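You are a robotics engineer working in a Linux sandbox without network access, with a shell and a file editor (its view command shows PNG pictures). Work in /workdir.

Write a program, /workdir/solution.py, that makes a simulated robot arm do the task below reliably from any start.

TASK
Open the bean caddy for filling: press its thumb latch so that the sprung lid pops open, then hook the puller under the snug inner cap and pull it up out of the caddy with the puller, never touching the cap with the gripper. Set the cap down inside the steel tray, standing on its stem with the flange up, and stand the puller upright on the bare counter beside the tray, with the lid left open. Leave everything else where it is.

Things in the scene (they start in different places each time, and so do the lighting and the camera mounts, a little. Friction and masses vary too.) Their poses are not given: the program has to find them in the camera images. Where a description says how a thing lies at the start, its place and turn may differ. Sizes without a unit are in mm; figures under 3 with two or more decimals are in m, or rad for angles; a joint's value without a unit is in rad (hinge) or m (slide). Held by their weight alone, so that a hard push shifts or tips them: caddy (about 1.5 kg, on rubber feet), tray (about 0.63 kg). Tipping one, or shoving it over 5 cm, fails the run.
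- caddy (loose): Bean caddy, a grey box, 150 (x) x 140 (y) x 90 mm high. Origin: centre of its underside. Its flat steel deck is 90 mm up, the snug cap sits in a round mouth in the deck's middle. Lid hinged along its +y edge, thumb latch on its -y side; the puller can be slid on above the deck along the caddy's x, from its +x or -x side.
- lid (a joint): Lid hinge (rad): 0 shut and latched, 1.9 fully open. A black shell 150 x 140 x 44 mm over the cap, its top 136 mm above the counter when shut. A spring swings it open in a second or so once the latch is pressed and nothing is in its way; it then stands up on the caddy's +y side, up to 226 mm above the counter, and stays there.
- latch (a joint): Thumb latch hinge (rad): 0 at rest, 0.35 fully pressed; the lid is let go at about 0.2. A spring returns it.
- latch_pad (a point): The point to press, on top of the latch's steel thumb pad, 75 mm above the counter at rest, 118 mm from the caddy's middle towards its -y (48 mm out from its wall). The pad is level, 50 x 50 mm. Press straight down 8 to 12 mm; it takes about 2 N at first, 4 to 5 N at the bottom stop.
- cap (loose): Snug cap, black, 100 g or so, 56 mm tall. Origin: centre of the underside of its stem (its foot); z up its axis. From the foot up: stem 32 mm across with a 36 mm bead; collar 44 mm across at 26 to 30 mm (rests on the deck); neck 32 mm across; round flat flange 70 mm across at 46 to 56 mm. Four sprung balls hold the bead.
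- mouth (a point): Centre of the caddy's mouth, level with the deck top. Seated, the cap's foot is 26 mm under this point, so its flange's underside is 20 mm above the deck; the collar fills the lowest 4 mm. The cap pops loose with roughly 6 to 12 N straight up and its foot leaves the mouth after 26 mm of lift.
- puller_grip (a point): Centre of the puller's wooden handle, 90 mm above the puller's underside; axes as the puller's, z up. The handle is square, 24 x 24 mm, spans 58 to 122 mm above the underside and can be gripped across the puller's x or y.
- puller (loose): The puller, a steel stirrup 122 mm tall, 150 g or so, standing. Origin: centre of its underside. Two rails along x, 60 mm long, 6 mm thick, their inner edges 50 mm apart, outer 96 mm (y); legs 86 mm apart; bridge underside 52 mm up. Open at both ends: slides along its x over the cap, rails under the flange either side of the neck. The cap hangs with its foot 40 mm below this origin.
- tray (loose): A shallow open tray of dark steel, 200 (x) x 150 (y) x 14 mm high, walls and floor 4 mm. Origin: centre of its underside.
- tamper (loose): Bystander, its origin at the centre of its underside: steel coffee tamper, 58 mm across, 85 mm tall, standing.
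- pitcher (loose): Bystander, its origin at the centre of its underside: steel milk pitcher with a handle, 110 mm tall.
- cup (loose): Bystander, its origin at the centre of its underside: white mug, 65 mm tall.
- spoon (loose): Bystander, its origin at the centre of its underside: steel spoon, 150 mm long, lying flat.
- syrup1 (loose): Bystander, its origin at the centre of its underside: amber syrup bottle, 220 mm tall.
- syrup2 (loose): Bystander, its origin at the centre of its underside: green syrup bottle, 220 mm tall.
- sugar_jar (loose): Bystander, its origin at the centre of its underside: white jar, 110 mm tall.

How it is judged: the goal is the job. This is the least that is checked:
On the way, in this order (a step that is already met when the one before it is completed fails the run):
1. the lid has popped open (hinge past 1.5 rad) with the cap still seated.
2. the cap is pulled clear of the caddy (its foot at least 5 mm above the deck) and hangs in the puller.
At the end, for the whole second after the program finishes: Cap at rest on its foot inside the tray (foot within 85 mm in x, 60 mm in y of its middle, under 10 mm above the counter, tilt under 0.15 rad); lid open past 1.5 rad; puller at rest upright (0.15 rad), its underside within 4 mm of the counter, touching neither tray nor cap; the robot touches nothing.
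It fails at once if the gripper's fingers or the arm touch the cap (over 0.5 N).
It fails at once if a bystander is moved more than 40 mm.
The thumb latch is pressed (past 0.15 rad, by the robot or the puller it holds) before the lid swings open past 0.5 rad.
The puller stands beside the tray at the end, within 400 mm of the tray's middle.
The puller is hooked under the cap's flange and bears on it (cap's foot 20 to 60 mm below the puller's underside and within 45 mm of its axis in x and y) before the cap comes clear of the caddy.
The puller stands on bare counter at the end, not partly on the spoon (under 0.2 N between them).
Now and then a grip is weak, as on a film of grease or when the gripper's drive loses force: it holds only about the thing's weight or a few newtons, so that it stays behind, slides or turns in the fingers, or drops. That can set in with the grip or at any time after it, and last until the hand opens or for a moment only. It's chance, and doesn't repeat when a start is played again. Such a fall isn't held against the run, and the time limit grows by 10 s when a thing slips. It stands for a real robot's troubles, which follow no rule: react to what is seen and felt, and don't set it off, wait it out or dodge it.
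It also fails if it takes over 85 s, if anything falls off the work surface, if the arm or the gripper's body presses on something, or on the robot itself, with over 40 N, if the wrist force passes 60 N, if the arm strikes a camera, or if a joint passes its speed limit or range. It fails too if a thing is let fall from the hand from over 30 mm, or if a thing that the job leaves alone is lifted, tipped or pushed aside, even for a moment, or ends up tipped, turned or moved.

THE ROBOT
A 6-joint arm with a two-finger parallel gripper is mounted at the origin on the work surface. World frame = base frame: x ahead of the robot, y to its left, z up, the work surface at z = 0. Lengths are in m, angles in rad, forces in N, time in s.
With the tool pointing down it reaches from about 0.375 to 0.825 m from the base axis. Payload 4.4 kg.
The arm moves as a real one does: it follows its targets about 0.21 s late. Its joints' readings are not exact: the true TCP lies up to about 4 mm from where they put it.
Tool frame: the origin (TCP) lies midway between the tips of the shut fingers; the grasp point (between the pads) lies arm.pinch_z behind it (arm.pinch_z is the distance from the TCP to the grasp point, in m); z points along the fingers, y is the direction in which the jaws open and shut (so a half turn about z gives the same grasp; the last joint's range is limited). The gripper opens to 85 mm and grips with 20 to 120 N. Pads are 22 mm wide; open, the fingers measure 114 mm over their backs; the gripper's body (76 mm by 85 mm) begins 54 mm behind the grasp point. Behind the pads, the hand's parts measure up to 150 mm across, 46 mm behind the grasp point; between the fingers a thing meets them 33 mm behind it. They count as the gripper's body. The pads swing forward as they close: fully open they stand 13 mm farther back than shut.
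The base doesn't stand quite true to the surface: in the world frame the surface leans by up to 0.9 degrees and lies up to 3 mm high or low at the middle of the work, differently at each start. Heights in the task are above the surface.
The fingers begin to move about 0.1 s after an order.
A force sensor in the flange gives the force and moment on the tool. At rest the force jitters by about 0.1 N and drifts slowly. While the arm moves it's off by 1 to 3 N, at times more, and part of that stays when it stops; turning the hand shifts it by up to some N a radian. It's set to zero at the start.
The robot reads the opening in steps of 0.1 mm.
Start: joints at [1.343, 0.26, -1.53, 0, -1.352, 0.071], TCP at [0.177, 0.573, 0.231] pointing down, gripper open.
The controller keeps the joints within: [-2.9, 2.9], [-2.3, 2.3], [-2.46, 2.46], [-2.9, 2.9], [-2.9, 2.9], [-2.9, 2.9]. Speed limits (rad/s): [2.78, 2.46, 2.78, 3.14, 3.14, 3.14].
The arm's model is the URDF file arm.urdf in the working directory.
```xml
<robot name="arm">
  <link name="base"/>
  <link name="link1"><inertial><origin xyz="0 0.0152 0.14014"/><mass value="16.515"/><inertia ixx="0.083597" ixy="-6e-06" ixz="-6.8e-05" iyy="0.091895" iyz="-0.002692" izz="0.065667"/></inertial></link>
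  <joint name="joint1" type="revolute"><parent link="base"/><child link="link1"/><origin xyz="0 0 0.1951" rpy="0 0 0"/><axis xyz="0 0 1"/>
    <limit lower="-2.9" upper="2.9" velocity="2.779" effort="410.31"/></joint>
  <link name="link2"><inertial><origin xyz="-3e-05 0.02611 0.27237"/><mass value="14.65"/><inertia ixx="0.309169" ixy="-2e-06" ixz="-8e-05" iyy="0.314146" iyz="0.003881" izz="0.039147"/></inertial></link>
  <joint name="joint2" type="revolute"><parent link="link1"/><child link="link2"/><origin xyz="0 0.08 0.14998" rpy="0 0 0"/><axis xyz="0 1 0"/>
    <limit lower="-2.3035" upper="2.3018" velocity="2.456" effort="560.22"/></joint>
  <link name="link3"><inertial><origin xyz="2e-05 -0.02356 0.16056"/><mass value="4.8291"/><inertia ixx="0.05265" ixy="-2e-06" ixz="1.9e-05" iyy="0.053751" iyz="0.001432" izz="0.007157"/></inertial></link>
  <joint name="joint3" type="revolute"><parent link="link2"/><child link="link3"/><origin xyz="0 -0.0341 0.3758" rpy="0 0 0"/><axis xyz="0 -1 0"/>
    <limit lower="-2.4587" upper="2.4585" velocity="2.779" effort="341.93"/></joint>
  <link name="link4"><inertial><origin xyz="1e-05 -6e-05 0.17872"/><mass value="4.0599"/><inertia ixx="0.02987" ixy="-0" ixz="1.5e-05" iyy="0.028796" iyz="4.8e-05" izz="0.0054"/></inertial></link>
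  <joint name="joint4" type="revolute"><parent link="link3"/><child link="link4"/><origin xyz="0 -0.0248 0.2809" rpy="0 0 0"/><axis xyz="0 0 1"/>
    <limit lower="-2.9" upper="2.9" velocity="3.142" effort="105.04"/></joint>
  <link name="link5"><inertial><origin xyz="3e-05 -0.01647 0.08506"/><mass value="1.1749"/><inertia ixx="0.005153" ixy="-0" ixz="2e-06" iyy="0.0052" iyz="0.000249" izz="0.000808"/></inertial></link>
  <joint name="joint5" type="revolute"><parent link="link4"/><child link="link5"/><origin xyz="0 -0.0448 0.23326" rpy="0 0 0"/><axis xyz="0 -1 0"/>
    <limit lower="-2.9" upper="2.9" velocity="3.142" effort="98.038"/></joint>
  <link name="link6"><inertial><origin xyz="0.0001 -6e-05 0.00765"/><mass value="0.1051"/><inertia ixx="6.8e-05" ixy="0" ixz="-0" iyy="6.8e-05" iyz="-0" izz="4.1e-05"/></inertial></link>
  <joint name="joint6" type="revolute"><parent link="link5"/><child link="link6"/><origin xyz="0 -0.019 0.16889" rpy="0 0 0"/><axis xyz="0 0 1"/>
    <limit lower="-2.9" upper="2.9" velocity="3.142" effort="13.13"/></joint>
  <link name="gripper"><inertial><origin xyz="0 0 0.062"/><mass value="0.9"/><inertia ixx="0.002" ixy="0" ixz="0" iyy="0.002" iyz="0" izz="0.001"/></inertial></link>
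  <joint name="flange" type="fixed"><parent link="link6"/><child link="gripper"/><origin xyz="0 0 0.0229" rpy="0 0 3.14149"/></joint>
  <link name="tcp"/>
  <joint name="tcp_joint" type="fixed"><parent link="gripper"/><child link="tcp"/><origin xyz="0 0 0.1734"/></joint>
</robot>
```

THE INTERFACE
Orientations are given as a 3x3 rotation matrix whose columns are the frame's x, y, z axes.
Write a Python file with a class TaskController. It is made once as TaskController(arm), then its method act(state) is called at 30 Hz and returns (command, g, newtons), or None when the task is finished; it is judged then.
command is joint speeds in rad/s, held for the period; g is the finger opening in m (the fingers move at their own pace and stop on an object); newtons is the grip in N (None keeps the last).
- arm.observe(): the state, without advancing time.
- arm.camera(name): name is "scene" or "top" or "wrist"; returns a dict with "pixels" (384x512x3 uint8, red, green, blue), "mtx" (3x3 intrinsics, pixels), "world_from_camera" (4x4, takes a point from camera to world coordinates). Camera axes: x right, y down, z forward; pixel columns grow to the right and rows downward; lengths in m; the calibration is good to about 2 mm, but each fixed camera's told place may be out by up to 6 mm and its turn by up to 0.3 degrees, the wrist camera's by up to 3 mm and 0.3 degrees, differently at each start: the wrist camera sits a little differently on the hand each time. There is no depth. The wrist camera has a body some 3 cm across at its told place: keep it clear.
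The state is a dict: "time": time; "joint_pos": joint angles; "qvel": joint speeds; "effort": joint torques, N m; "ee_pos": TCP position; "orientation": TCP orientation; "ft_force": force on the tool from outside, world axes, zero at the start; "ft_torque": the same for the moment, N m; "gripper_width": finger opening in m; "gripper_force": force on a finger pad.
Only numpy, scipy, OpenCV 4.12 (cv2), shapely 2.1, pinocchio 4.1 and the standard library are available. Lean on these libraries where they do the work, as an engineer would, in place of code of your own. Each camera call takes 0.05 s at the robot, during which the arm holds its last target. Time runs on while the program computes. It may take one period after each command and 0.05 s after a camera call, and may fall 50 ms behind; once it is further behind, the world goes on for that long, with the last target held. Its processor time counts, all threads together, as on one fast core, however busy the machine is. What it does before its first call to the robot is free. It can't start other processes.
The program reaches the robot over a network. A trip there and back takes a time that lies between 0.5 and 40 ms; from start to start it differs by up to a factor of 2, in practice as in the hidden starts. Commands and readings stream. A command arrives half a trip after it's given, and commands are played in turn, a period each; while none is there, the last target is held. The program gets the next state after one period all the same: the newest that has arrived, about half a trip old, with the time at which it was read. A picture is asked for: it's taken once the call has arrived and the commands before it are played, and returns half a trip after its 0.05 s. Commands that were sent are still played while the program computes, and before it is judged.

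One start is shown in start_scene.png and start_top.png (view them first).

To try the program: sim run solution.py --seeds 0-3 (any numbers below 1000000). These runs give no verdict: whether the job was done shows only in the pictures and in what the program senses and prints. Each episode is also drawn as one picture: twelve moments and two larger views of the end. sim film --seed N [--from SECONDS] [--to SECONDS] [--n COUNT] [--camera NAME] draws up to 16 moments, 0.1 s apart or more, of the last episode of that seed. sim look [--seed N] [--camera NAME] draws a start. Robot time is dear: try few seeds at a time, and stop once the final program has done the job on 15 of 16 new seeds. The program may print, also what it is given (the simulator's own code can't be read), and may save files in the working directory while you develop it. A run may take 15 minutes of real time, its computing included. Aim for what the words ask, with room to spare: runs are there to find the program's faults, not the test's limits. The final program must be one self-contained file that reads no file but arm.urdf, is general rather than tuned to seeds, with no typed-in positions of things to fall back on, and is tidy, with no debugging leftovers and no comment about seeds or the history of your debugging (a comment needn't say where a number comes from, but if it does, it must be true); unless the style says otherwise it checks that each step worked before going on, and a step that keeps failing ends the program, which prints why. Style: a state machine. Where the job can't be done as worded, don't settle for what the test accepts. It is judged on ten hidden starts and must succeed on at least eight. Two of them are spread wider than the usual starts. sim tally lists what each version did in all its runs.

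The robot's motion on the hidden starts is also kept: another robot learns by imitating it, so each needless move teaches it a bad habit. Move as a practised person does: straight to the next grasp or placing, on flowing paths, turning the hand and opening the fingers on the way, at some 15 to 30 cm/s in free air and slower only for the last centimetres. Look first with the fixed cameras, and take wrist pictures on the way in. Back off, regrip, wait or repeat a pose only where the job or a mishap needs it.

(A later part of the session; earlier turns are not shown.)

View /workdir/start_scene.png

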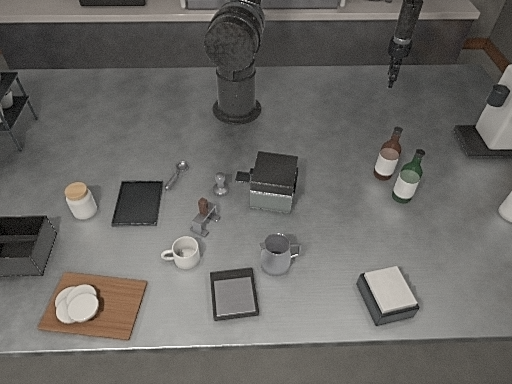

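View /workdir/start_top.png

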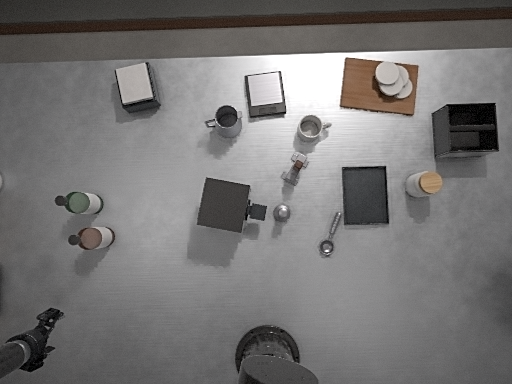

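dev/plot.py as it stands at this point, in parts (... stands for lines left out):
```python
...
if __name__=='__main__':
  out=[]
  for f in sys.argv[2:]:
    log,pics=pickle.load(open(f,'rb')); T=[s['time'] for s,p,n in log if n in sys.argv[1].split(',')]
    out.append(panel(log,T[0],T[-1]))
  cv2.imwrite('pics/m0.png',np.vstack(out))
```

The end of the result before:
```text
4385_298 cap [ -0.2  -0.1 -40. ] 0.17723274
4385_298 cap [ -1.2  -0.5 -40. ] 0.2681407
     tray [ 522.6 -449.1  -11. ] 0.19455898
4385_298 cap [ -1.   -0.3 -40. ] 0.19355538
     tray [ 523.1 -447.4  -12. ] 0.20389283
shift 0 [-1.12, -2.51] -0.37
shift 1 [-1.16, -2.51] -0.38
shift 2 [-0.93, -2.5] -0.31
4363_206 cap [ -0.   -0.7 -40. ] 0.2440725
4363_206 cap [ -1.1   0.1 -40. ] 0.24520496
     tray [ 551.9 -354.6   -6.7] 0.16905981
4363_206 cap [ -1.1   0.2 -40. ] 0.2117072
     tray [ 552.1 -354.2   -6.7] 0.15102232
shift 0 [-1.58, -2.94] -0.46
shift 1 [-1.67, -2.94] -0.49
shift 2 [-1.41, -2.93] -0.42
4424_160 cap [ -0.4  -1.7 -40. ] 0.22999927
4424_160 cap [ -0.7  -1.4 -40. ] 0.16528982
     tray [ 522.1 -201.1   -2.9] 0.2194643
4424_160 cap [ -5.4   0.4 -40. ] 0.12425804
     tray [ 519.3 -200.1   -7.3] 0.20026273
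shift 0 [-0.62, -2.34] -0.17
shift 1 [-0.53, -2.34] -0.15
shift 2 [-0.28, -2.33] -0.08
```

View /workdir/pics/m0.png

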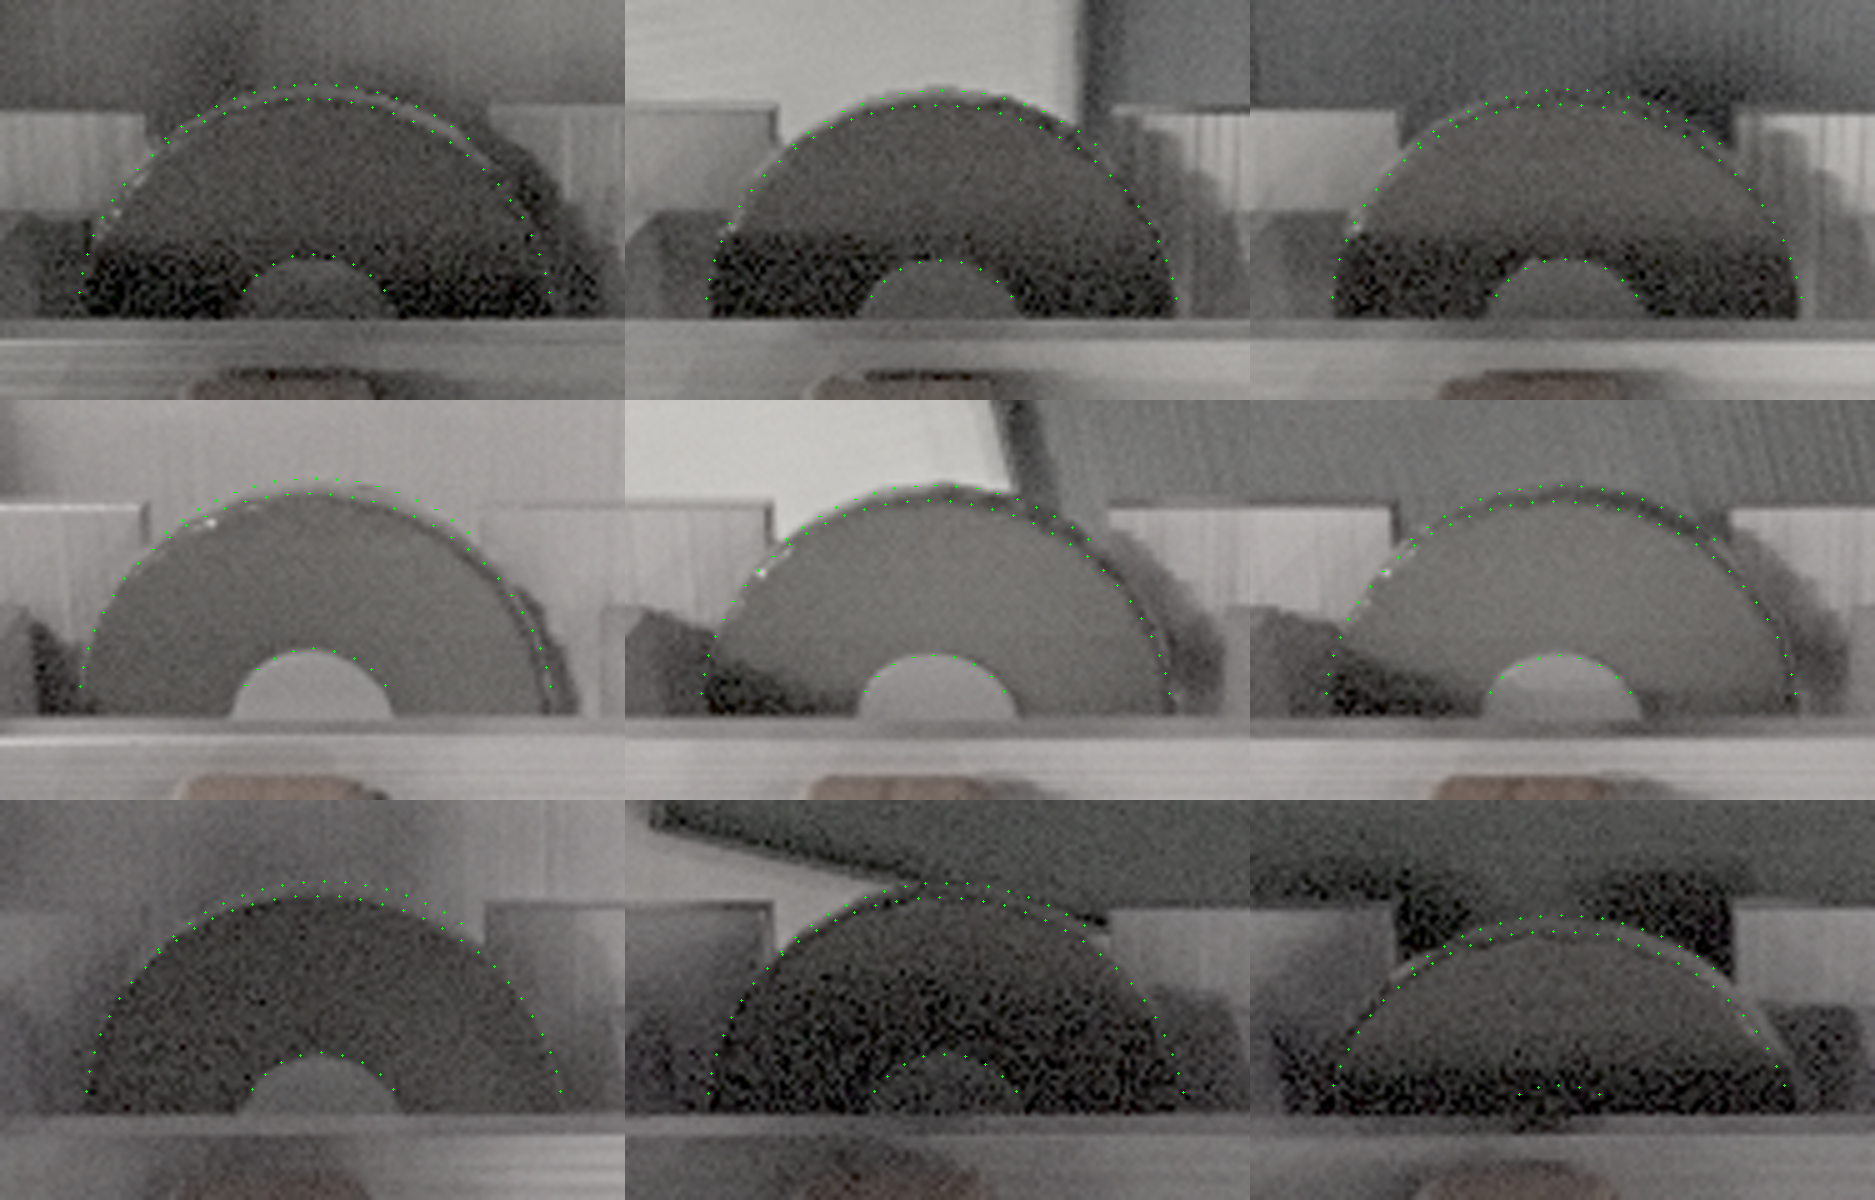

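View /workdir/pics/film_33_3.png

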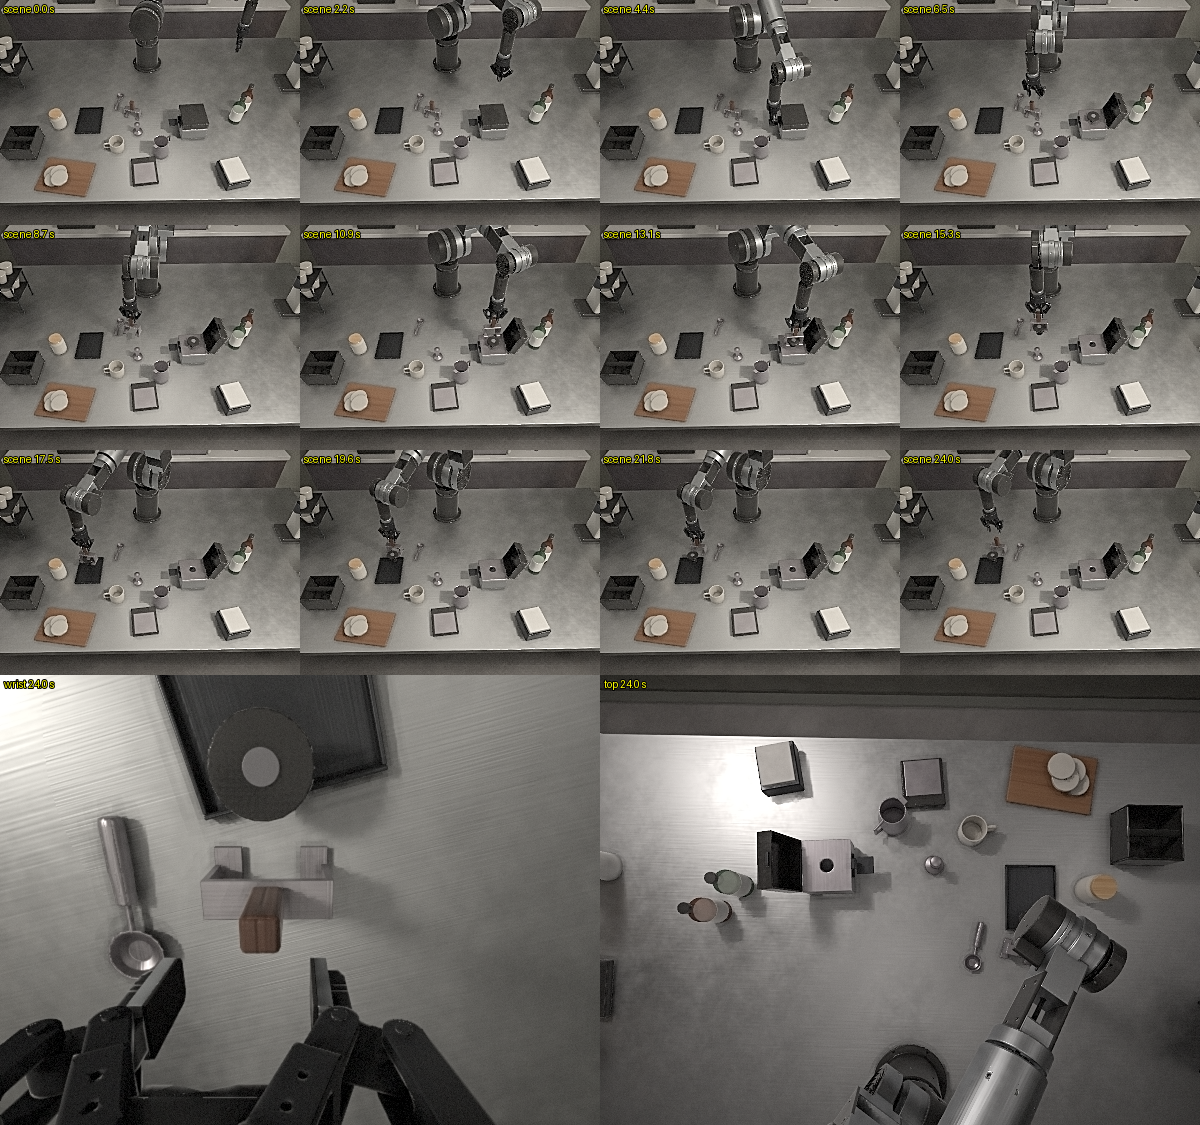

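```bash
cd /workdir; python3 - <<'E'
s=open('solution.py').read()
a=s.index('TRAY_WALLS ='); b=s.index('STIRRUP = Shape'); s=s[:a]+s[b:]
s=s.replace("GRIP_FORCE = 80\n","FIRM, LIGHT = 70, 20            # grip forces\n")
s=s.replace("PARK_GAP = .028 ","PARK_GAP = .035 ").replace("TRAY_HALF + .018","TRAY_HALF + .026")
s=s.replace("CARRY = .135 ","CAP_AHEAD = .004                # the cap hangs this far ahead of the puller's middle, in the camera's sight\nCARRY = .135 ")
s=s.replace('''    def find(self, views, bonus=0.):
        """Rough pose of the best match; `bonus` favours places on the plan."""
        maps = [np.array([fft.fft2(Plan.edges(view, z)) for z''','''    def find(self, views, level=0., bonus=0.):
        """Rough pose of the best match standing at height `level`; `bonus` favours places on the plan."""
        maps = [np.array([fft.fft2(Plan.edges(view, level + z)) for z''').replace("Plan.Y[at], 0, best_yaw","Plan.Y[at], level, best_yaw")
s=s.replace("def wood_map(top, scene):","def wood_map(top, scene, level):").replace("Plan.rectify(view, patch, z)","Plan.rectify(view, patch, level + z)")
s=s.replace('''# ---------------------------------------------------------------- motion''','''class Counter:
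    """The counter's height as a slightly leaning plane, learned from what is seen and touched on it."""

    def __init__(self):
        self.information, self.evidence = np.diag(np.array([.004, .007, .007]) ** -2), np.zeros(3)

    @staticmethod
    def _basis(point):
        return np.array([1, point[0] - .55, point[1]])

    def note(self, point, sigma):
        basis = self._basis(point)
        self.information += np.outer(basis, basis) / sigma ** 2
        self.evidence += basis * point[2] / sigma ** 2

    def height(self, point):
        return self._basis(point) @ np.linalg.solve(self.information, self.evidence)


def weight_step(samples):
    """The height at which the upward force rose by about the cap's weight, from (height, force) samples; or None."""
    z, force = np.reshape(samples, (-1, 2)).T
    best, found = 1.15, None
    for split in range(5, len(z) - 3):
        before, after = force[max(split - 14, 0):split], force[split:]
        rise = after.mean() - before.mean()
        certainty = rise / np.sqrt(1 / len(before) + 1 / len(after))
        if rise > .55 and certainty > best:
            best, found = certainty, (z[split - 1] + z[split]) / 2
    return found


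# ---------------------------------------------------------------- motion''')
a=s.index('class GiveUp')
s=s[:a]+'''class GiveUp(Exception):
    """The job cannot go on."""


class Dropped(Exception):
    """The puller has left the fingers."""


class TaskController:
    """Each state is a generator that yields once a period and returns the next state (None at the end).

    look > press > fetch > carry > slide_on > pull > deliver > set_down > slide_off > park > check.
    A puller that slides in the fingers leads to regrip, one that leaves them to search; both go on with fetch.
    """

    MAX_TRIES = 5

    def __init__(self, arm):
        self.arm, self.kinematics = arm, Kinematics()
        self.caddy_finder = Finder(CADDY_SHUT, (136, 75), 2 * np.pi, 72)
        self.tray_finder = Finder(TRAY, (14,), np.pi, 36)
        self.puller_finder = Finder(PULLER, (6, 58, 121.3), np.pi, 18)
        self.hands = {opening: hand_shape(opening) for opening in (0, .023, OPENING)}
        self.counter = Counter()
        self.forces = collections.deque(maxlen=8)
        self.grip = FIRM
        self.lid_open = False
        self.cap_is = "seated"  # then "out", then "in tray"
        self.held = None        # the puller's pose in the tool frame while it is gripped
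        self.job = None

    def act(self, state):
        self.state = state
        self.forces.append(np.array(state["ft_force"]))
        if self.job is None:
            self.q, self.opening = np.array(state["joint_pos"]), state["gripper_width"]
            self.motion = Motion(np.r_[state["ee_pos"], yaw_of(state["orientation"]), 0])
            self.job = self.run()
        if next(self.job, "finished") == "finished":
            return None
        q = self.kinematics.solve(hand_pose(*self.motion.step()), self.q)
        speeds = np.clip((q - self.q) / DT, -2.2, 2.2)
        self.q = self.q + speeds * DT
        return speeds, self.opening, self.grip

    def run(self):
        step, tries = self.look, collections.Counter()
        try:
            while step:
                tries[step] += 1
                if tries[step] > self.MAX_TRIES:
                    raise GiveUp(f"the step '{step.__name__}' keeps failing")
                try:
                    step = yield from step()
                except Dropped:
                    self.say("the puller has slipped out of the fingers")
                    self.puller = self.hand @ self.held
                    step = self.search
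        except GiveUp as reason:
            self.say(f"giving up: {reason}")
            self.held = None
            self.motion.halt()
            yield from self.finish_move()

    # ------------------------------------------------------------ states

    def look(self):
        """Find caddy, tray and puller with the fixed cameras, and choose where things will be put."""
        views = self.picture("top"), self.picture("scene")
        self.camera_mount = np.linalg.inv(self.hand) @ self.picture("wrist").T
        self.caddy, caddy = refine(CADDY_SHUT, self.caddy_finder.find(views), *views, .06)
        self.tray, tray = refine(TRAY, self.tray_finder.find(views), *views, .06)
        self.puller, puller = self.find_puller(views, 0)
        self.parking = plan_parking(views[0], self.tray, yaw_of(self.caddy))
        if caddy > .15 and tray > .18 and puller > .08 and self.parking:
            return self.press
        self.say(f"unsure of the scene: contrast of caddy {caddy:.2f}, tray {tray:.2f}, puller {puller:.2f}; "
                 f"{'there is' if self.parking else 'no'} room beside the tray")
        yield
        return self.look

    def press(self):
        """Press the latch with the shut fingers: down to the touch, then a set depth further."""
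        move = self.motion

        def at_pad():
            return np.r_[apply(self.caddy, PRESS_POINT), yaw_of(self.caddy) - np.pi / 2, 0]

        self.opening = 0
        move.across(at_pad())
        yield from self.until(lambda: move.across_left < .07)
        self.caddy = sight(CADDY_SHUT, self.caddy, self.wrist_picture(), (.012, .012, .008, 0, 0, .04), .15)
        move.across(at_pad())
        yield from self.until(lambda: move.across_left < .04)
        pad = at_pad()[2]
        move.height(pad + .012)
        yield from self.finish_move(.15)
        move.height(pad - .018, speed=.028, ramp=.15)
        yield from self.until(lambda: self.z < pad + .016, 1.5)
        on_finger, free = self.state["gripper_force"], self.force_level()
        if (yield from self.until(lambda: self.state["gripper_force"] > on_finger + .3 or self.force(free)[2] > 3.5, 1.8)):
            touch = self.z + .0005
            move.halt()
            move.height(touch - PRESS_DEPTH, speed=.028, ramp=.1)
            yield from self.until(lambda: self.z < touch - PRESS_DEPTH + .002 or self.force(free)[2] > 8, .8)
            self.pressed_at = self.state["time"]
            self.counter.note((*at_pad()[:2], touch - PRESS_POINT[2]), .002)
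            self.puller[2, 3] = self.counter.height(self.puller[:3, 3])
            return self.fetch
        self.say("the latch was not where it was seen")
        move.height(.23)
        yield from self.finish_move(.2)
        return self.press

    def fetch(self):
        """Go to the standing puller and grip its handle across its y; on the way, see that the lid has opened."""
        move = self.motion

        def at_handle():
            return np.r_[apply(self.puller, (0, 0, GRIP_HEIGHT)), nearest_angle(yaw_of(self.puller), heading, np.pi), 0]

        heading = (move.goal[3] + yaw_of(self.caddy)) / 2
        move.height(max(self.puller[2, 3] + .165, move.goal[2]))
        yield from self.until(lambda: move.point[2] > self.puller[2, 3] + .125)
        self.opening = OPENING
        move.across(at_handle())
        heading = move.goal[3]
        if not self.lid_open:
            yield from self.finish_move(.4)
            while not self.see_lid_open(self.picture("scene")):
                if self.state["time"] > self.pressed_at + 2.5:
                    self.say("the lid is still shut")
                    move.height(.23)
                    yield from self.finish_move(.2)
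                    return self.press
                yield from self.wait(.3)
            self.lid_open = True
        yield from self.finish_move(.15)
        found, contrast = fit(PULLER, self.puller, [self.wrist_picture()], (.012, .012, .004, 0, 0, .12))
        if contrast < .08:
            self.say("the puller is not where it was seen")
            return self.search
        self.puller = found
        move.across(at_handle())
        move.height(at_handle()[2], speed=.16)
        free = self.force_level()
        if (yield from self.until(lambda: self.force(free)[2] > 10, move.time_left + .1)):
            self.say("the hand met something on its way down to the puller")
            return self.search
        self.opening, self.grip = 0, FIRM
        yield from self.until(lambda: self.state["gripper_width"] < .027, .8)
        yield
        if not .02 < self.state["gripper_width"] < .03:
            self.say("the fingers did not close on the handle")
            return self.search
        self.puller = self.puller @ pose(0, 0, 0, np.pi * np.round((heading - yaw_of(self.puller)) / np.pi))
        self.held = np.linalg.inv(self.hand) @ self.puller
        self.gripped, self.gripped_at = self.held, self.hand
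        return (yield from self.resume())

    def resume(self):
        """The state that follows a grip, by where the cap is."""
        if self.cap_is == "seated":
            self.cap = self.caddy @ pose(0, 0, SEATED, 0)
        ahead, aside, _ = apply(np.linalg.inv(self.puller), self.cap[:3, 3])
        if abs(ahead) < RUN_IN and abs(aside) < .015:
            self.cap = pose(*self.cap[:3, 3], self.motion.goal[3])
            self.motion.height(self.by_cap(0)[2], speed=.05)
            yield from self.finish_move(.1)
            return self.slide_off if self.cap_is == "in tray" else self.slide_on
        return self.carry

    def carry(self):
        """Lift the puller and bring it to the cap's near side, its rails just under the flange."""
        move = self.motion
        clear = max(self.counter.height(move.goal) + CARRY, self.puller[2, 3] + .045)
        move.height(self.holding((0, 0, clear), 0)[2])
        yield from self.until(lambda: move.goal[2] - move.point[2] < .04)
        self.see_grip(self.wrist_picture())
        if self.slipping():
            return self.regrip
        self.gripped = self.held
        if self.puller[2, 3] < self.counter.height(move.goal) + .01 and self.cap_is == "seated":
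            self.counter.note((self.gripped_at @ self.held)[:3, 3], .001)
        if self.cap_is == "in tray":
            return self.park
        move.across(self.by_cap(-RUN_IN))
        for ahead in (.15, 0):
            yield from self.finish_move(ahead)
            view = self.wrist_picture()
            self.see_grip(view)
            self.see_standing_cap(view)
            move.to(self.by_cap(-RUN_IN), speed=.12)
        if self.cap_is == "seated":
            self.counter.note(self.caddy[:3, 3], .001)
        yield from self.finish_move(.1)
        return self.slide_on

    def slide_on(self):
        """Slide the rails under the flange, either side of the neck."""
        move = self.motion
        move.across(self.by_cap(-CAP_AHEAD), speed=.09, ramp=.35)
        free = self.force_level()
        if not (yield from self.until(lambda: np.linalg.norm(self.force(free)) > 6, move.time_left)):
            return self.pull
        self.say("the puller caught on something")
        move.halt()
        move.across(self.by_cap(-RUN_IN), speed=.09)
        yield from self.finish_move()
        view = self.wrist_picture()
        self.see_grip(view)
        self.see_standing_cap(view)
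        move.to(self.by_cap(-RUN_IN), speed=.05)
        yield from self.finish_move()
        return self.slide_on

    def pull(self):
        """Pull straight up until the cap is clear, and see that it hangs in the puller."""
        move = self.motion
        start = move.goal[2]
        move.height(start + PLAY + .014, speed=.035, ramp=.2)
        yield from self.finish_move(.15)
        move.height(self.holding((0, 0, self.counter.height(move.goal) + CARRY + HANG - .005), 0)[2], speed=.14)
        for risen in (PLAY + .008, PLAY + .036):
            yield from self.until(lambda: self.z > start + risen, 1.5)
            view = self.wrist_picture()
            self.see_grip(view)
            if self.slipping():
                return self.regrip
        left_behind = fit(CAP, self.cap, [view], (.003, .003, 0, 0, 0, 0))[1]
        if self.see_hanging_cap(view, pose(CAP_AHEAD, 0, -HANG, 0), .008) < max(left_behind, .08):
            self.say("the cap did not come with the puller")
            return self.carry
        self.cap_is = "out"
        return self.deliver

    def deliver(self):
        """Carry the cap to just above its place in the tray."""
        move = self.motion
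        yield from self.finish_move(.3)
        self.tray[2, 3] = self.counter.height(self.tray[:3, 3])
        move.across(self.over_tray(0), speed=.25, ramp=.55)
        yield from self.until(lambda: move.across_left < .035)
        view = self.wrist_picture()
        self.see_grip(view)
        self.see_hanging_cap(view, self.hanging, .005)
        self.tray = sight(TRAY, self.tray, view, (.014, .014, .005, 0, 0, .03), .1)
        self.counter.note(self.tray[:3, 3], .003)
        self.tray[2, 3] = self.counter.height(self.tray[:3, 3])
        move.across(self.over_tray(0))
        move.height(self.over_tray(.009)[2], speed=.2)
        yield from self.finish_move(.1)
        return self.set_down

    def set_down(self):
        """Lower until the tray takes the cap's weight, then a little further so that the rails come free."""
        move = self.motion
        start, samples = move.goal[2], []
        move.height(self.over_tray(-PLAY - .004)[2], speed=.016, ramp=.1)
        yield from self.until(lambda: self.z < start + .003, .6)

        def landed():
            samples.append((self.z, self.forces[-1][2]))
            return weight_step(samples) is not None

        felt = yield from self.until(landed, move.time_left + .4)
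        touch = weight_step(samples) if felt else self.over_tray(-.002)[2]
        self.cap = hand_pose(*self.hand[:2, 3], touch, *move.goal[3:]) @ self.held @ self.hanging
        self.cap = pose(*self.cap[:3, 3], move.goal[3])
        move.halt()
        move.height(touch - PLAY, speed=.03, ramp=.1)
        self.cap_is = "in tray"
        yield from self.finish_move()
        return self.slide_off

    def slide_off(self):
        """Start to slide the puller off the cap, and see that the cap stays behind."""
        move = self.motion
        place, spot, _ = self.parking
        forward = self.cap[:2, 0]
        way = np.sign(forward @ self.tray[:2, :2] @ (spot - place))
        start = self.hand[:2, 3]
        move.across(self.by_cap(way * .03), speed=.06, ramp=.25)
        move.across(self.by_cap(way * (RUN_IN + .005)), speed=.03, ramp=.9) if False else None
        yield from self.finish_move(.2)
        move.across(self.by_cap(way * (RUN_IN + .005)), speed=.09, ramp=.3)
        yield from self.until(lambda: way * forward @ (self.hand[:2, 3] - start) > .009, .6)
        view = self.wrist_picture()
        self.see_grip(view)
        hanging = fit(CAP, view.hand @ self.held @ self.hanging, [view], (.002, .002, 0, 0, 0, 0))[1]
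        standing = fit(CAP, self.cap, [view], (.003, .003, 0, 0, 0, 0))[1]
        if hanging > max(standing, .1):
            self.say("the cap is still hanging")
            move.halt()
            self.cap_is = "out"
            self.tray[2, 3] = self.cap[2, 3] - TRAY_FLOOR - PLAY - .002
            move.across(self.over_tray(0), speed=.08)
            yield from self.finish_move()
            return self.set_down
        self.counter.note(self.cap[:3, 3] - (0, 0, TRAY_FLOOR), .001)
        yield from self.finish_move(.3)
        return self.park

    def park(self):
        """Stand the puller on the counter beside the tray."""
        move = self.motion
        _, spot, heading = self.parking
        spot = apply(self.tray, (*spot, 0))
        move.across(self.holding(spot, nearest_angle(heading, move.goal[3], np.pi)), speed=.18, ramp=.35)
        yield from self.until(lambda: move.across_left < .015)
        yield from self.stand_puller(self.counter.height(spot))
        return self.check

    def check(self):
        """Draw the hand clear and see that everything stands as it should."""
        self.motion.height(self.puller[2, 3] + .16, speed=.2)
        yield from self.finish_move()
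        wrist, scene = self.wrist_picture(), self.picture("scene")
        found, puller = fit(PULLER, self.puller, [wrist], (.006, .006, .004, 0, 0, .05))
        cap = max(fit(CAP, self.cap, [view], (.008, .008, 0, 0, 0, 0))[1] for view in (wrist, scene))
        if puller < .08:
            self.say("the puller does not stand where it was put")
            return self.search
        if cap < .08:
            raise GiveUp("the cap is not seen standing in the tray")
        if not self.see_lid_open(scene):
            raise GiveUp("the lid is not seen open")
        self.say("done")

    def regrip(self):
        """The puller slides in the fingers: stand it back where it was lifted from, to grip it afresh."""
        self.say("the grip is weak: putting the puller down")
        self.motion.halt()
        yield from self.wait(.4)
        self.see_grip(self.wrist_picture())
        yield from self.stand_puller(self.support(self.motion.goal))
        return self.fetch

    def search(self):
        """Find the puller again: under the hand with the wrist camera, else with the fixed cameras."""
        move = self.motion
        self.held, self.opening = None, OPENING
        move.halt()
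        level = self.support(self.puller[:3, 3])
        move.height(max(level + .17, move.goal[2]))
        yield from self.wait(max(move.time_left, .5) + .2)
        guess = pose(*self.puller[:2, 3], level, yaw_of(self.puller))
        self.puller, contrast = fit(PULLER, guess, [self.wrist_picture()], (.015, .015, .005, 0, 0, .15))
        if contrast < .13:
            raise GiveUp("the puller is not seen standing")
        return self.fetch

    # ------------------------------------------------------------ seeing

    def picture(self, camera):
        return View(self.arm.camera(camera))

    def wrist_picture(self):
        view = self.picture("wrist")
        view.hand = view.T @ np.linalg.inv(self.camera_mount)
        opening = min(self.hands, key=lambda width: abs(width - self.state["gripper_width"]))
        view.blockers.append((self.hands[opening], view.hand))
        return view

    def find_puller(self, views, level):
        guess = self.puller_finder.find(views, level, 3 * wood_map(*views, level))
        return refine(PULLER, guess, *views, .15)

    def see_lid_open(self, view):
        hinge = self.caddy @ pose(0, .07, .092, 0)
        up, down = (fit(LID, displaced(hinge, (0, 0, 0, -angle, 0, 0)), [view], (.008, .008, .008, 0, 0, 0))[1]
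                    for angle in (1.9, 0))
        return up > max(down, .12)

    def see_grip(self, view):
        """Measure how the puller sits in the fingers; if it is not as before, try where it may have slid to."""
        puller, spread = view.hand @ self.held, (.005, .004, .008, 0, .04, 0)
        fits = [fit(STIRRUP, puller, [view], spread)]
        if fits[0][1] < .16:
            pivot = pose(0, 0, self.held[2, 3] + self.arm.pinch_z, 0)
            for slide, turn in itertools.product((0, .013, .026, .039), (0, -.1, .1)):
                guess = puller @ displaced(pivot, (0, 0, -slide, 0, turn, 0)) @ np.linalg.inv(pivot)
                fits.append(fit(STIRRUP, guess, [view], spread))
        found, contrast = max(fits, key=lambda result: result[1])
        if contrast > .1:
            self.held = np.linalg.inv(view.hand) @ found
        view.blockers.append((PULLER, view.hand @ self.held))

    def see_standing_cap(self, view):
        if self.cap_is == "seated":
            self.caddy = sight(CADDY_OPEN, self.caddy, view, (.006, .006, .006, 0, 0, .02), .12)
            self.cap = self.caddy @ pose(0, 0, SEATED, 0)
        else:
            self.cap = sight(CAP, self.cap, view, (.012, .012, 0, 0, 0, 0), .1)

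    def see_hanging_cap(self, view, guess, spread):
        """Measure where on the rails the cap hangs; returns the contrast of the match."""
        puller = view.hand @ self.held
        found, contrast = fit(CAP, puller @ guess, [view], (spread, spread, 0, 0, 0, 0))
        self.hanging = np.linalg.inv(puller) @ found if contrast > .08 else guess
        view.blockers.append((CAP, puller @ self.hanging))
        return contrast

    # ------------------------------------------------------------ moving and feeling

    @property
    def hand(self):
        return pin.SE3(np.array(self.state["orientation"]), np.array(self.state["ee_pos"])).homogeneous

    @property
    def z(self):
        return self.state["ee_pos"][2]

    def holding(self, point, heading):
        """The hand's coordinates that hold the puller upright with its origin at the point."""
        pitch = -np.arcsin(self.held[0, 2])
        pitch = pitch if abs(pitch) > .05 else 0
        return np.r_[point - apply(hand_pose(0, 0, 0, heading, pitch), self.held[:3, 3]), heading, pitch]

    def by_cap(self, x):
        """The hand's coordinates with the rails just under the standing cap's flange, x along the way on."""
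        return self.holding(apply(self.cap, (x, 0, HANG - PLAY)), yaw_of(self.cap))

    def over_tray(self, lift):
        """The hand's coordinates with the hanging cap's foot `lift` above its place in the tray."""
        place, _, heading = self.parking
        foot = apply(self.tray, (*place, TRAY_FLOOR + lift))
        return self.holding(foot - apply(pose(0, 0, 0, heading), self.hanging[:3, 3]), heading)

    def support(self, point):
        """Height of what the puller would stand on at this place: the deck, the tray's floor or the counter."""
        for thing, half, height in ((self.caddy, (.075, .07), DECK), (self.tray, TRAY_HALF, TRAY_FLOOR)):
            if (np.abs(apply(np.linalg.inv(thing), point[:3])[:2]) < half).all():
                return self.counter.height(point) + height
        return self.counter.height(point)

    def slipping(self):
        """Whether the puller has slid or turned in the fingers, or they have lost their force."""
        change = self.held - self.gripped
        return change[2, 3] > .007 or abs(change[0, 2]) > .08 or self.state["gripper_force"] < self.grip / 4

    def stand_puller(self, level):
        """Lower the puller to stand at this level and let go. The arm is stiff, so the grip eases for the touch."""
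        move = self.motion
        standing = self.holding((*apply(hand_pose(*move.goal), self.held[:3, 3])[:2], level), move.goal[3])
        if move.goal[2] > standing[2] + .007:
            move.to(standing + (0, 0, .007, 0, 0), speed=.15, ramp=.35)
            yield from self.finish_move(.1)
        self.grip = LIGHT
        move.height(standing[2] + .001, speed=.012, ramp=.1)
        yield from self.until(lambda: self.z < standing[2] + .012, .5)
        free = self.force_level()
        if (yield from self.until(lambda: self.forces[-1][2] > free[2] + 4 or self.z < standing[2] + .002,
                                  move.time_left + .3)):
            move.halt()
            move.height(self.z, ramp=.1)
        self.puller = pose(*(self.hand @ self.held)[:2, 3], level, move.goal[3])
        self.held, self.opening = None, OPENING
        yield from self.until(lambda: self.state["gripper_width"] > .028, 1)

    def force_level(self):
        return np.median(self.forces, 0)

    def force(self, free):
        """The force on the tool beyond the level `free`, without single spikes."""
        return np.median(list(self.forces)[-3:], 0) - free

    def until(self, condition, limit=10.):
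        """Let the motion run until the condition holds (True) or the time is up (False)."""
        for _ in range(round(limit / DT)):
            if self.held is not None and self.state["gripper_width"] < .015:
                raise Dropped
            if condition():
                return True
            yield
        return False

    def wait(self, seconds):
        yield from self.until(lambda: False, seconds)

    def finish_move(self, ahead=0.):
        """Wait until `ahead` seconds before the target comes to rest."""
        yield from self.until(lambda: self.motion.time_left <= ahead)

    def say(self, text):
        print(f"{self.state['time']:5.1f} s  {text}")
'''
s=s.replace("        move.across(self.by_cap(way * (RUN_IN + .005)), speed=.03, ramp=.9) if False else None\n","")
s=s.replace('''class Plan:''','''def sight(shape, guess, view, spread, least):
    """The fitted pose if its contrast reaches `least`, else the guess."""
    found, contrast = fit(shape, guess, [view], spread)
    return found if contrast > least else guess


class Plan:''')
open('solution.py','w').write(s)
E
cat > dev/wrap.py <<'E'
import sys,pickle,os; sys.path.insert(0,'/workdir')
import numpy as np, solution as S
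np.set_printoptions(precision=1,suppress=True)
NAMES={id(v):k for k,v in vars(S).items() if isinstance(v,S.Shape)}
class TaskController(S.TaskController):
    def __init__(s,arm):
        super().__init__(arm); s.f=None; s.lines=[]
        f0=S.fit
        def fit(shape,T,views,spread):
            X,c=f0(shape,T,views,spread); n=NAMES[id(shape)]
            d=(np.linalg.inv(T)@X)[:3,3]*1000
            s.rec('fit',f"{s.state['time']:.1f} {s.where()} {n} c={c:.2f} d={d} z={X[2,3]*1000:.1f}"+(f" held={(np.linalg.inv(views[0].hand)@X)[:3,3]*1000} p={(np.linalg.inv(views[0].hand)@X)[0,2]:.3f}" if n=='STIRRUP' else ''))
            return X,c
        S.fit=fit
        w0=S.weight_step
        def ws(x):
            r=w0(x)
            if r is not None and s.last!=len(x): s.last=len(x); print(f"felt after {len(x)} samples, {1000*(r-s.over_tray(0)[2]):.1f} mm off expected")
            return r
        s.last=0; S.weight_step=ws
    def rec(s,*x): pickle.dump(x,s.f); s.f.flush()
    def picture(s,c):
        p=s.arm.camera(c)
        if s.f is None:
            n='%d_%d'%tuple(abs(p['world_from_camera'][:2,3])*1e4); k=0
            while os.path.exists(f'/workdir/data/s{n}_{k}.pkl'): k+=1
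            s.f=open(f'/workdir/data/s{n}_{k}.pkl','wb'); print('log',f'data/s{n}_{k}.pkl')
        s.rec('pic',(s.where(),c,p,s.state,{k:np.copy(v) for k in ('caddy','tray','puller','held','cap','hanging','camera_mount') if (v:=getattr(s,k,None)) is not None})); return S.View(p)
    def where(s):
        f=sys._getframe()
        while f.f_back and f.f_back.f_code.co_name!='run': f=f.f_back
        return f.f_code.co_name
    def act(s,st):
        r=super().act(st)
        g=s.job.gi_yieldfrom; s.cur=g.__name__ if g else ''
        s.rec('log',(st,s.motion.point.copy(),s.cur))
        return r
E
cat > dev/lg.py <<'E'
import pickle,sys,numpy as np
def load(f):
    o={'log':[],'pic':[],'fit':[]}; h=open(f,'rb')
    try:
        while 1: k,v=pickle.load(h); o[k].append(v)
    except EOFError: pass
    return o['log'],o['pic'],o['fit']
if __name__=='__main__':
  for f in sys.argv[1:]:
    log,pics,fits=load(f); print(f); print('\n'.join(x for x in fits if ' look ' not in x))
    cur=None; seg=[]
    for s,p,n in log:
        if n!=cur: seg.append([n,s['time'],[]]); cur=n
        seg[-1][2].append(s['ft_force'][2])
    print(' '.join(f"{n}@{t:.1f}[{min(F):.0f},{max(F):.0f}]" for n,t,F in seg))
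E
sed -i "s/log,pics=pickle.load(open(f,'rb'))/log,pics,_=load(f)/; 1a from lg import load" dev/plot.py
cat > dev/t6.py <<'E'
import sys,pickle,time,glob; sys.path.insert(0,'.')
from solution import *
tc=TaskController(None); ims=[]
for i,f in enumerate(sorted(glob.glob('data/start*.pkl'))):
    d=pickle.load(open(f,'rb')); V=[View(d['top']),View(d['scene'])]
    C,c=refine(CADDY_SHUT,tc.caddy_finder.find(V),*V,.06); T,t=refine(TRAY,tc.tray_finder.find(V),*V,.06); P,p=tc.find_puller(V,0)
    t0=time.time(); pk=plan_parking(V[0],T,yaw_of(C)); print(i,f'{c:.2f} {t:.2f} {p:.2f} {time.time()-t0:.2f}',pk and round(pk[2],2))
    im=d['top']['pixels'][...,::-1].copy()
    if pk:
        S=pose(*apply(T,(*pk[1],0)),pk[2]); cv2.polylines(im,[V[0].project(apply(S,[(.03,.048,0),(-.03,.048,0),(-.03,-.048,0),(.03,-.048,0)])).round().astype(np.int32)],1,(0,255,0)); cv2.circle(im,V[0].project(apply(T,(*pk[0],0))).astype(int),5,(0,0,255))
    ims.append(cv2.resize(im[90:300,240:470],None,fx=1.4,fy=1.4))
while len(ims)%6: ims.append(ims[0]*0)
cv2.imwrite('pics/m0.png',np.vstack([np.hstack(ims[i:i+6]) for i in range(0,len(ims),6)]))
E
OMP_NUM_THREADS=1 python3 dev/t6.py
```

View /workdir/pics/m0.png

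```text
0 0.25 0.30 0.16 0.08 -1.87
1 0.32 0.35 0.19 0.08 0.29
2 0.31 0.31 0.17 0.09 -0.17
3 0.36 0.42 0.24 0.08 -1.59
4 0.28 0.35 0.16 0.07 0.01
5 0.29 0.34 0.16 0.07 -0.16
6 0.37 0.37 0.21 0.06 -1.36
7 0.31 0.34 0.20 0.07 -0.13
8 0.31 0.32 0.14 0.07 1.35
9 0.31 0.36 0.15 0.07 -1.69
10 0.33 0.36 0.20 0.07 0.09
11 0.32 0.36 0.24 0.09 0.01
12 0.30 0.38 0.15 0.08 0.19
13 0.34 0.34 0.17 0.09 -1.55
14 0.31 0.35 0.17 0.08 1.31
15 0.35 0.37 0.17 0.08 0.17
16 0.32 0.37 0.18 0.09 0.07
17 0.30 0.38 0.17 0.09 -0.07
18 0.37 0.33 0.19 0.08 0.14
19 0.28 0.36 0.19 0.07 -0.14
20 0.34 0.38 0.19 0.07 -0.24
21 0.30 0.34 0.16 0.07 0.1
22 0.28 0.35 0.16 0.08 1.57
23 0.33 0.36 0.21 0.07 -0.1
```

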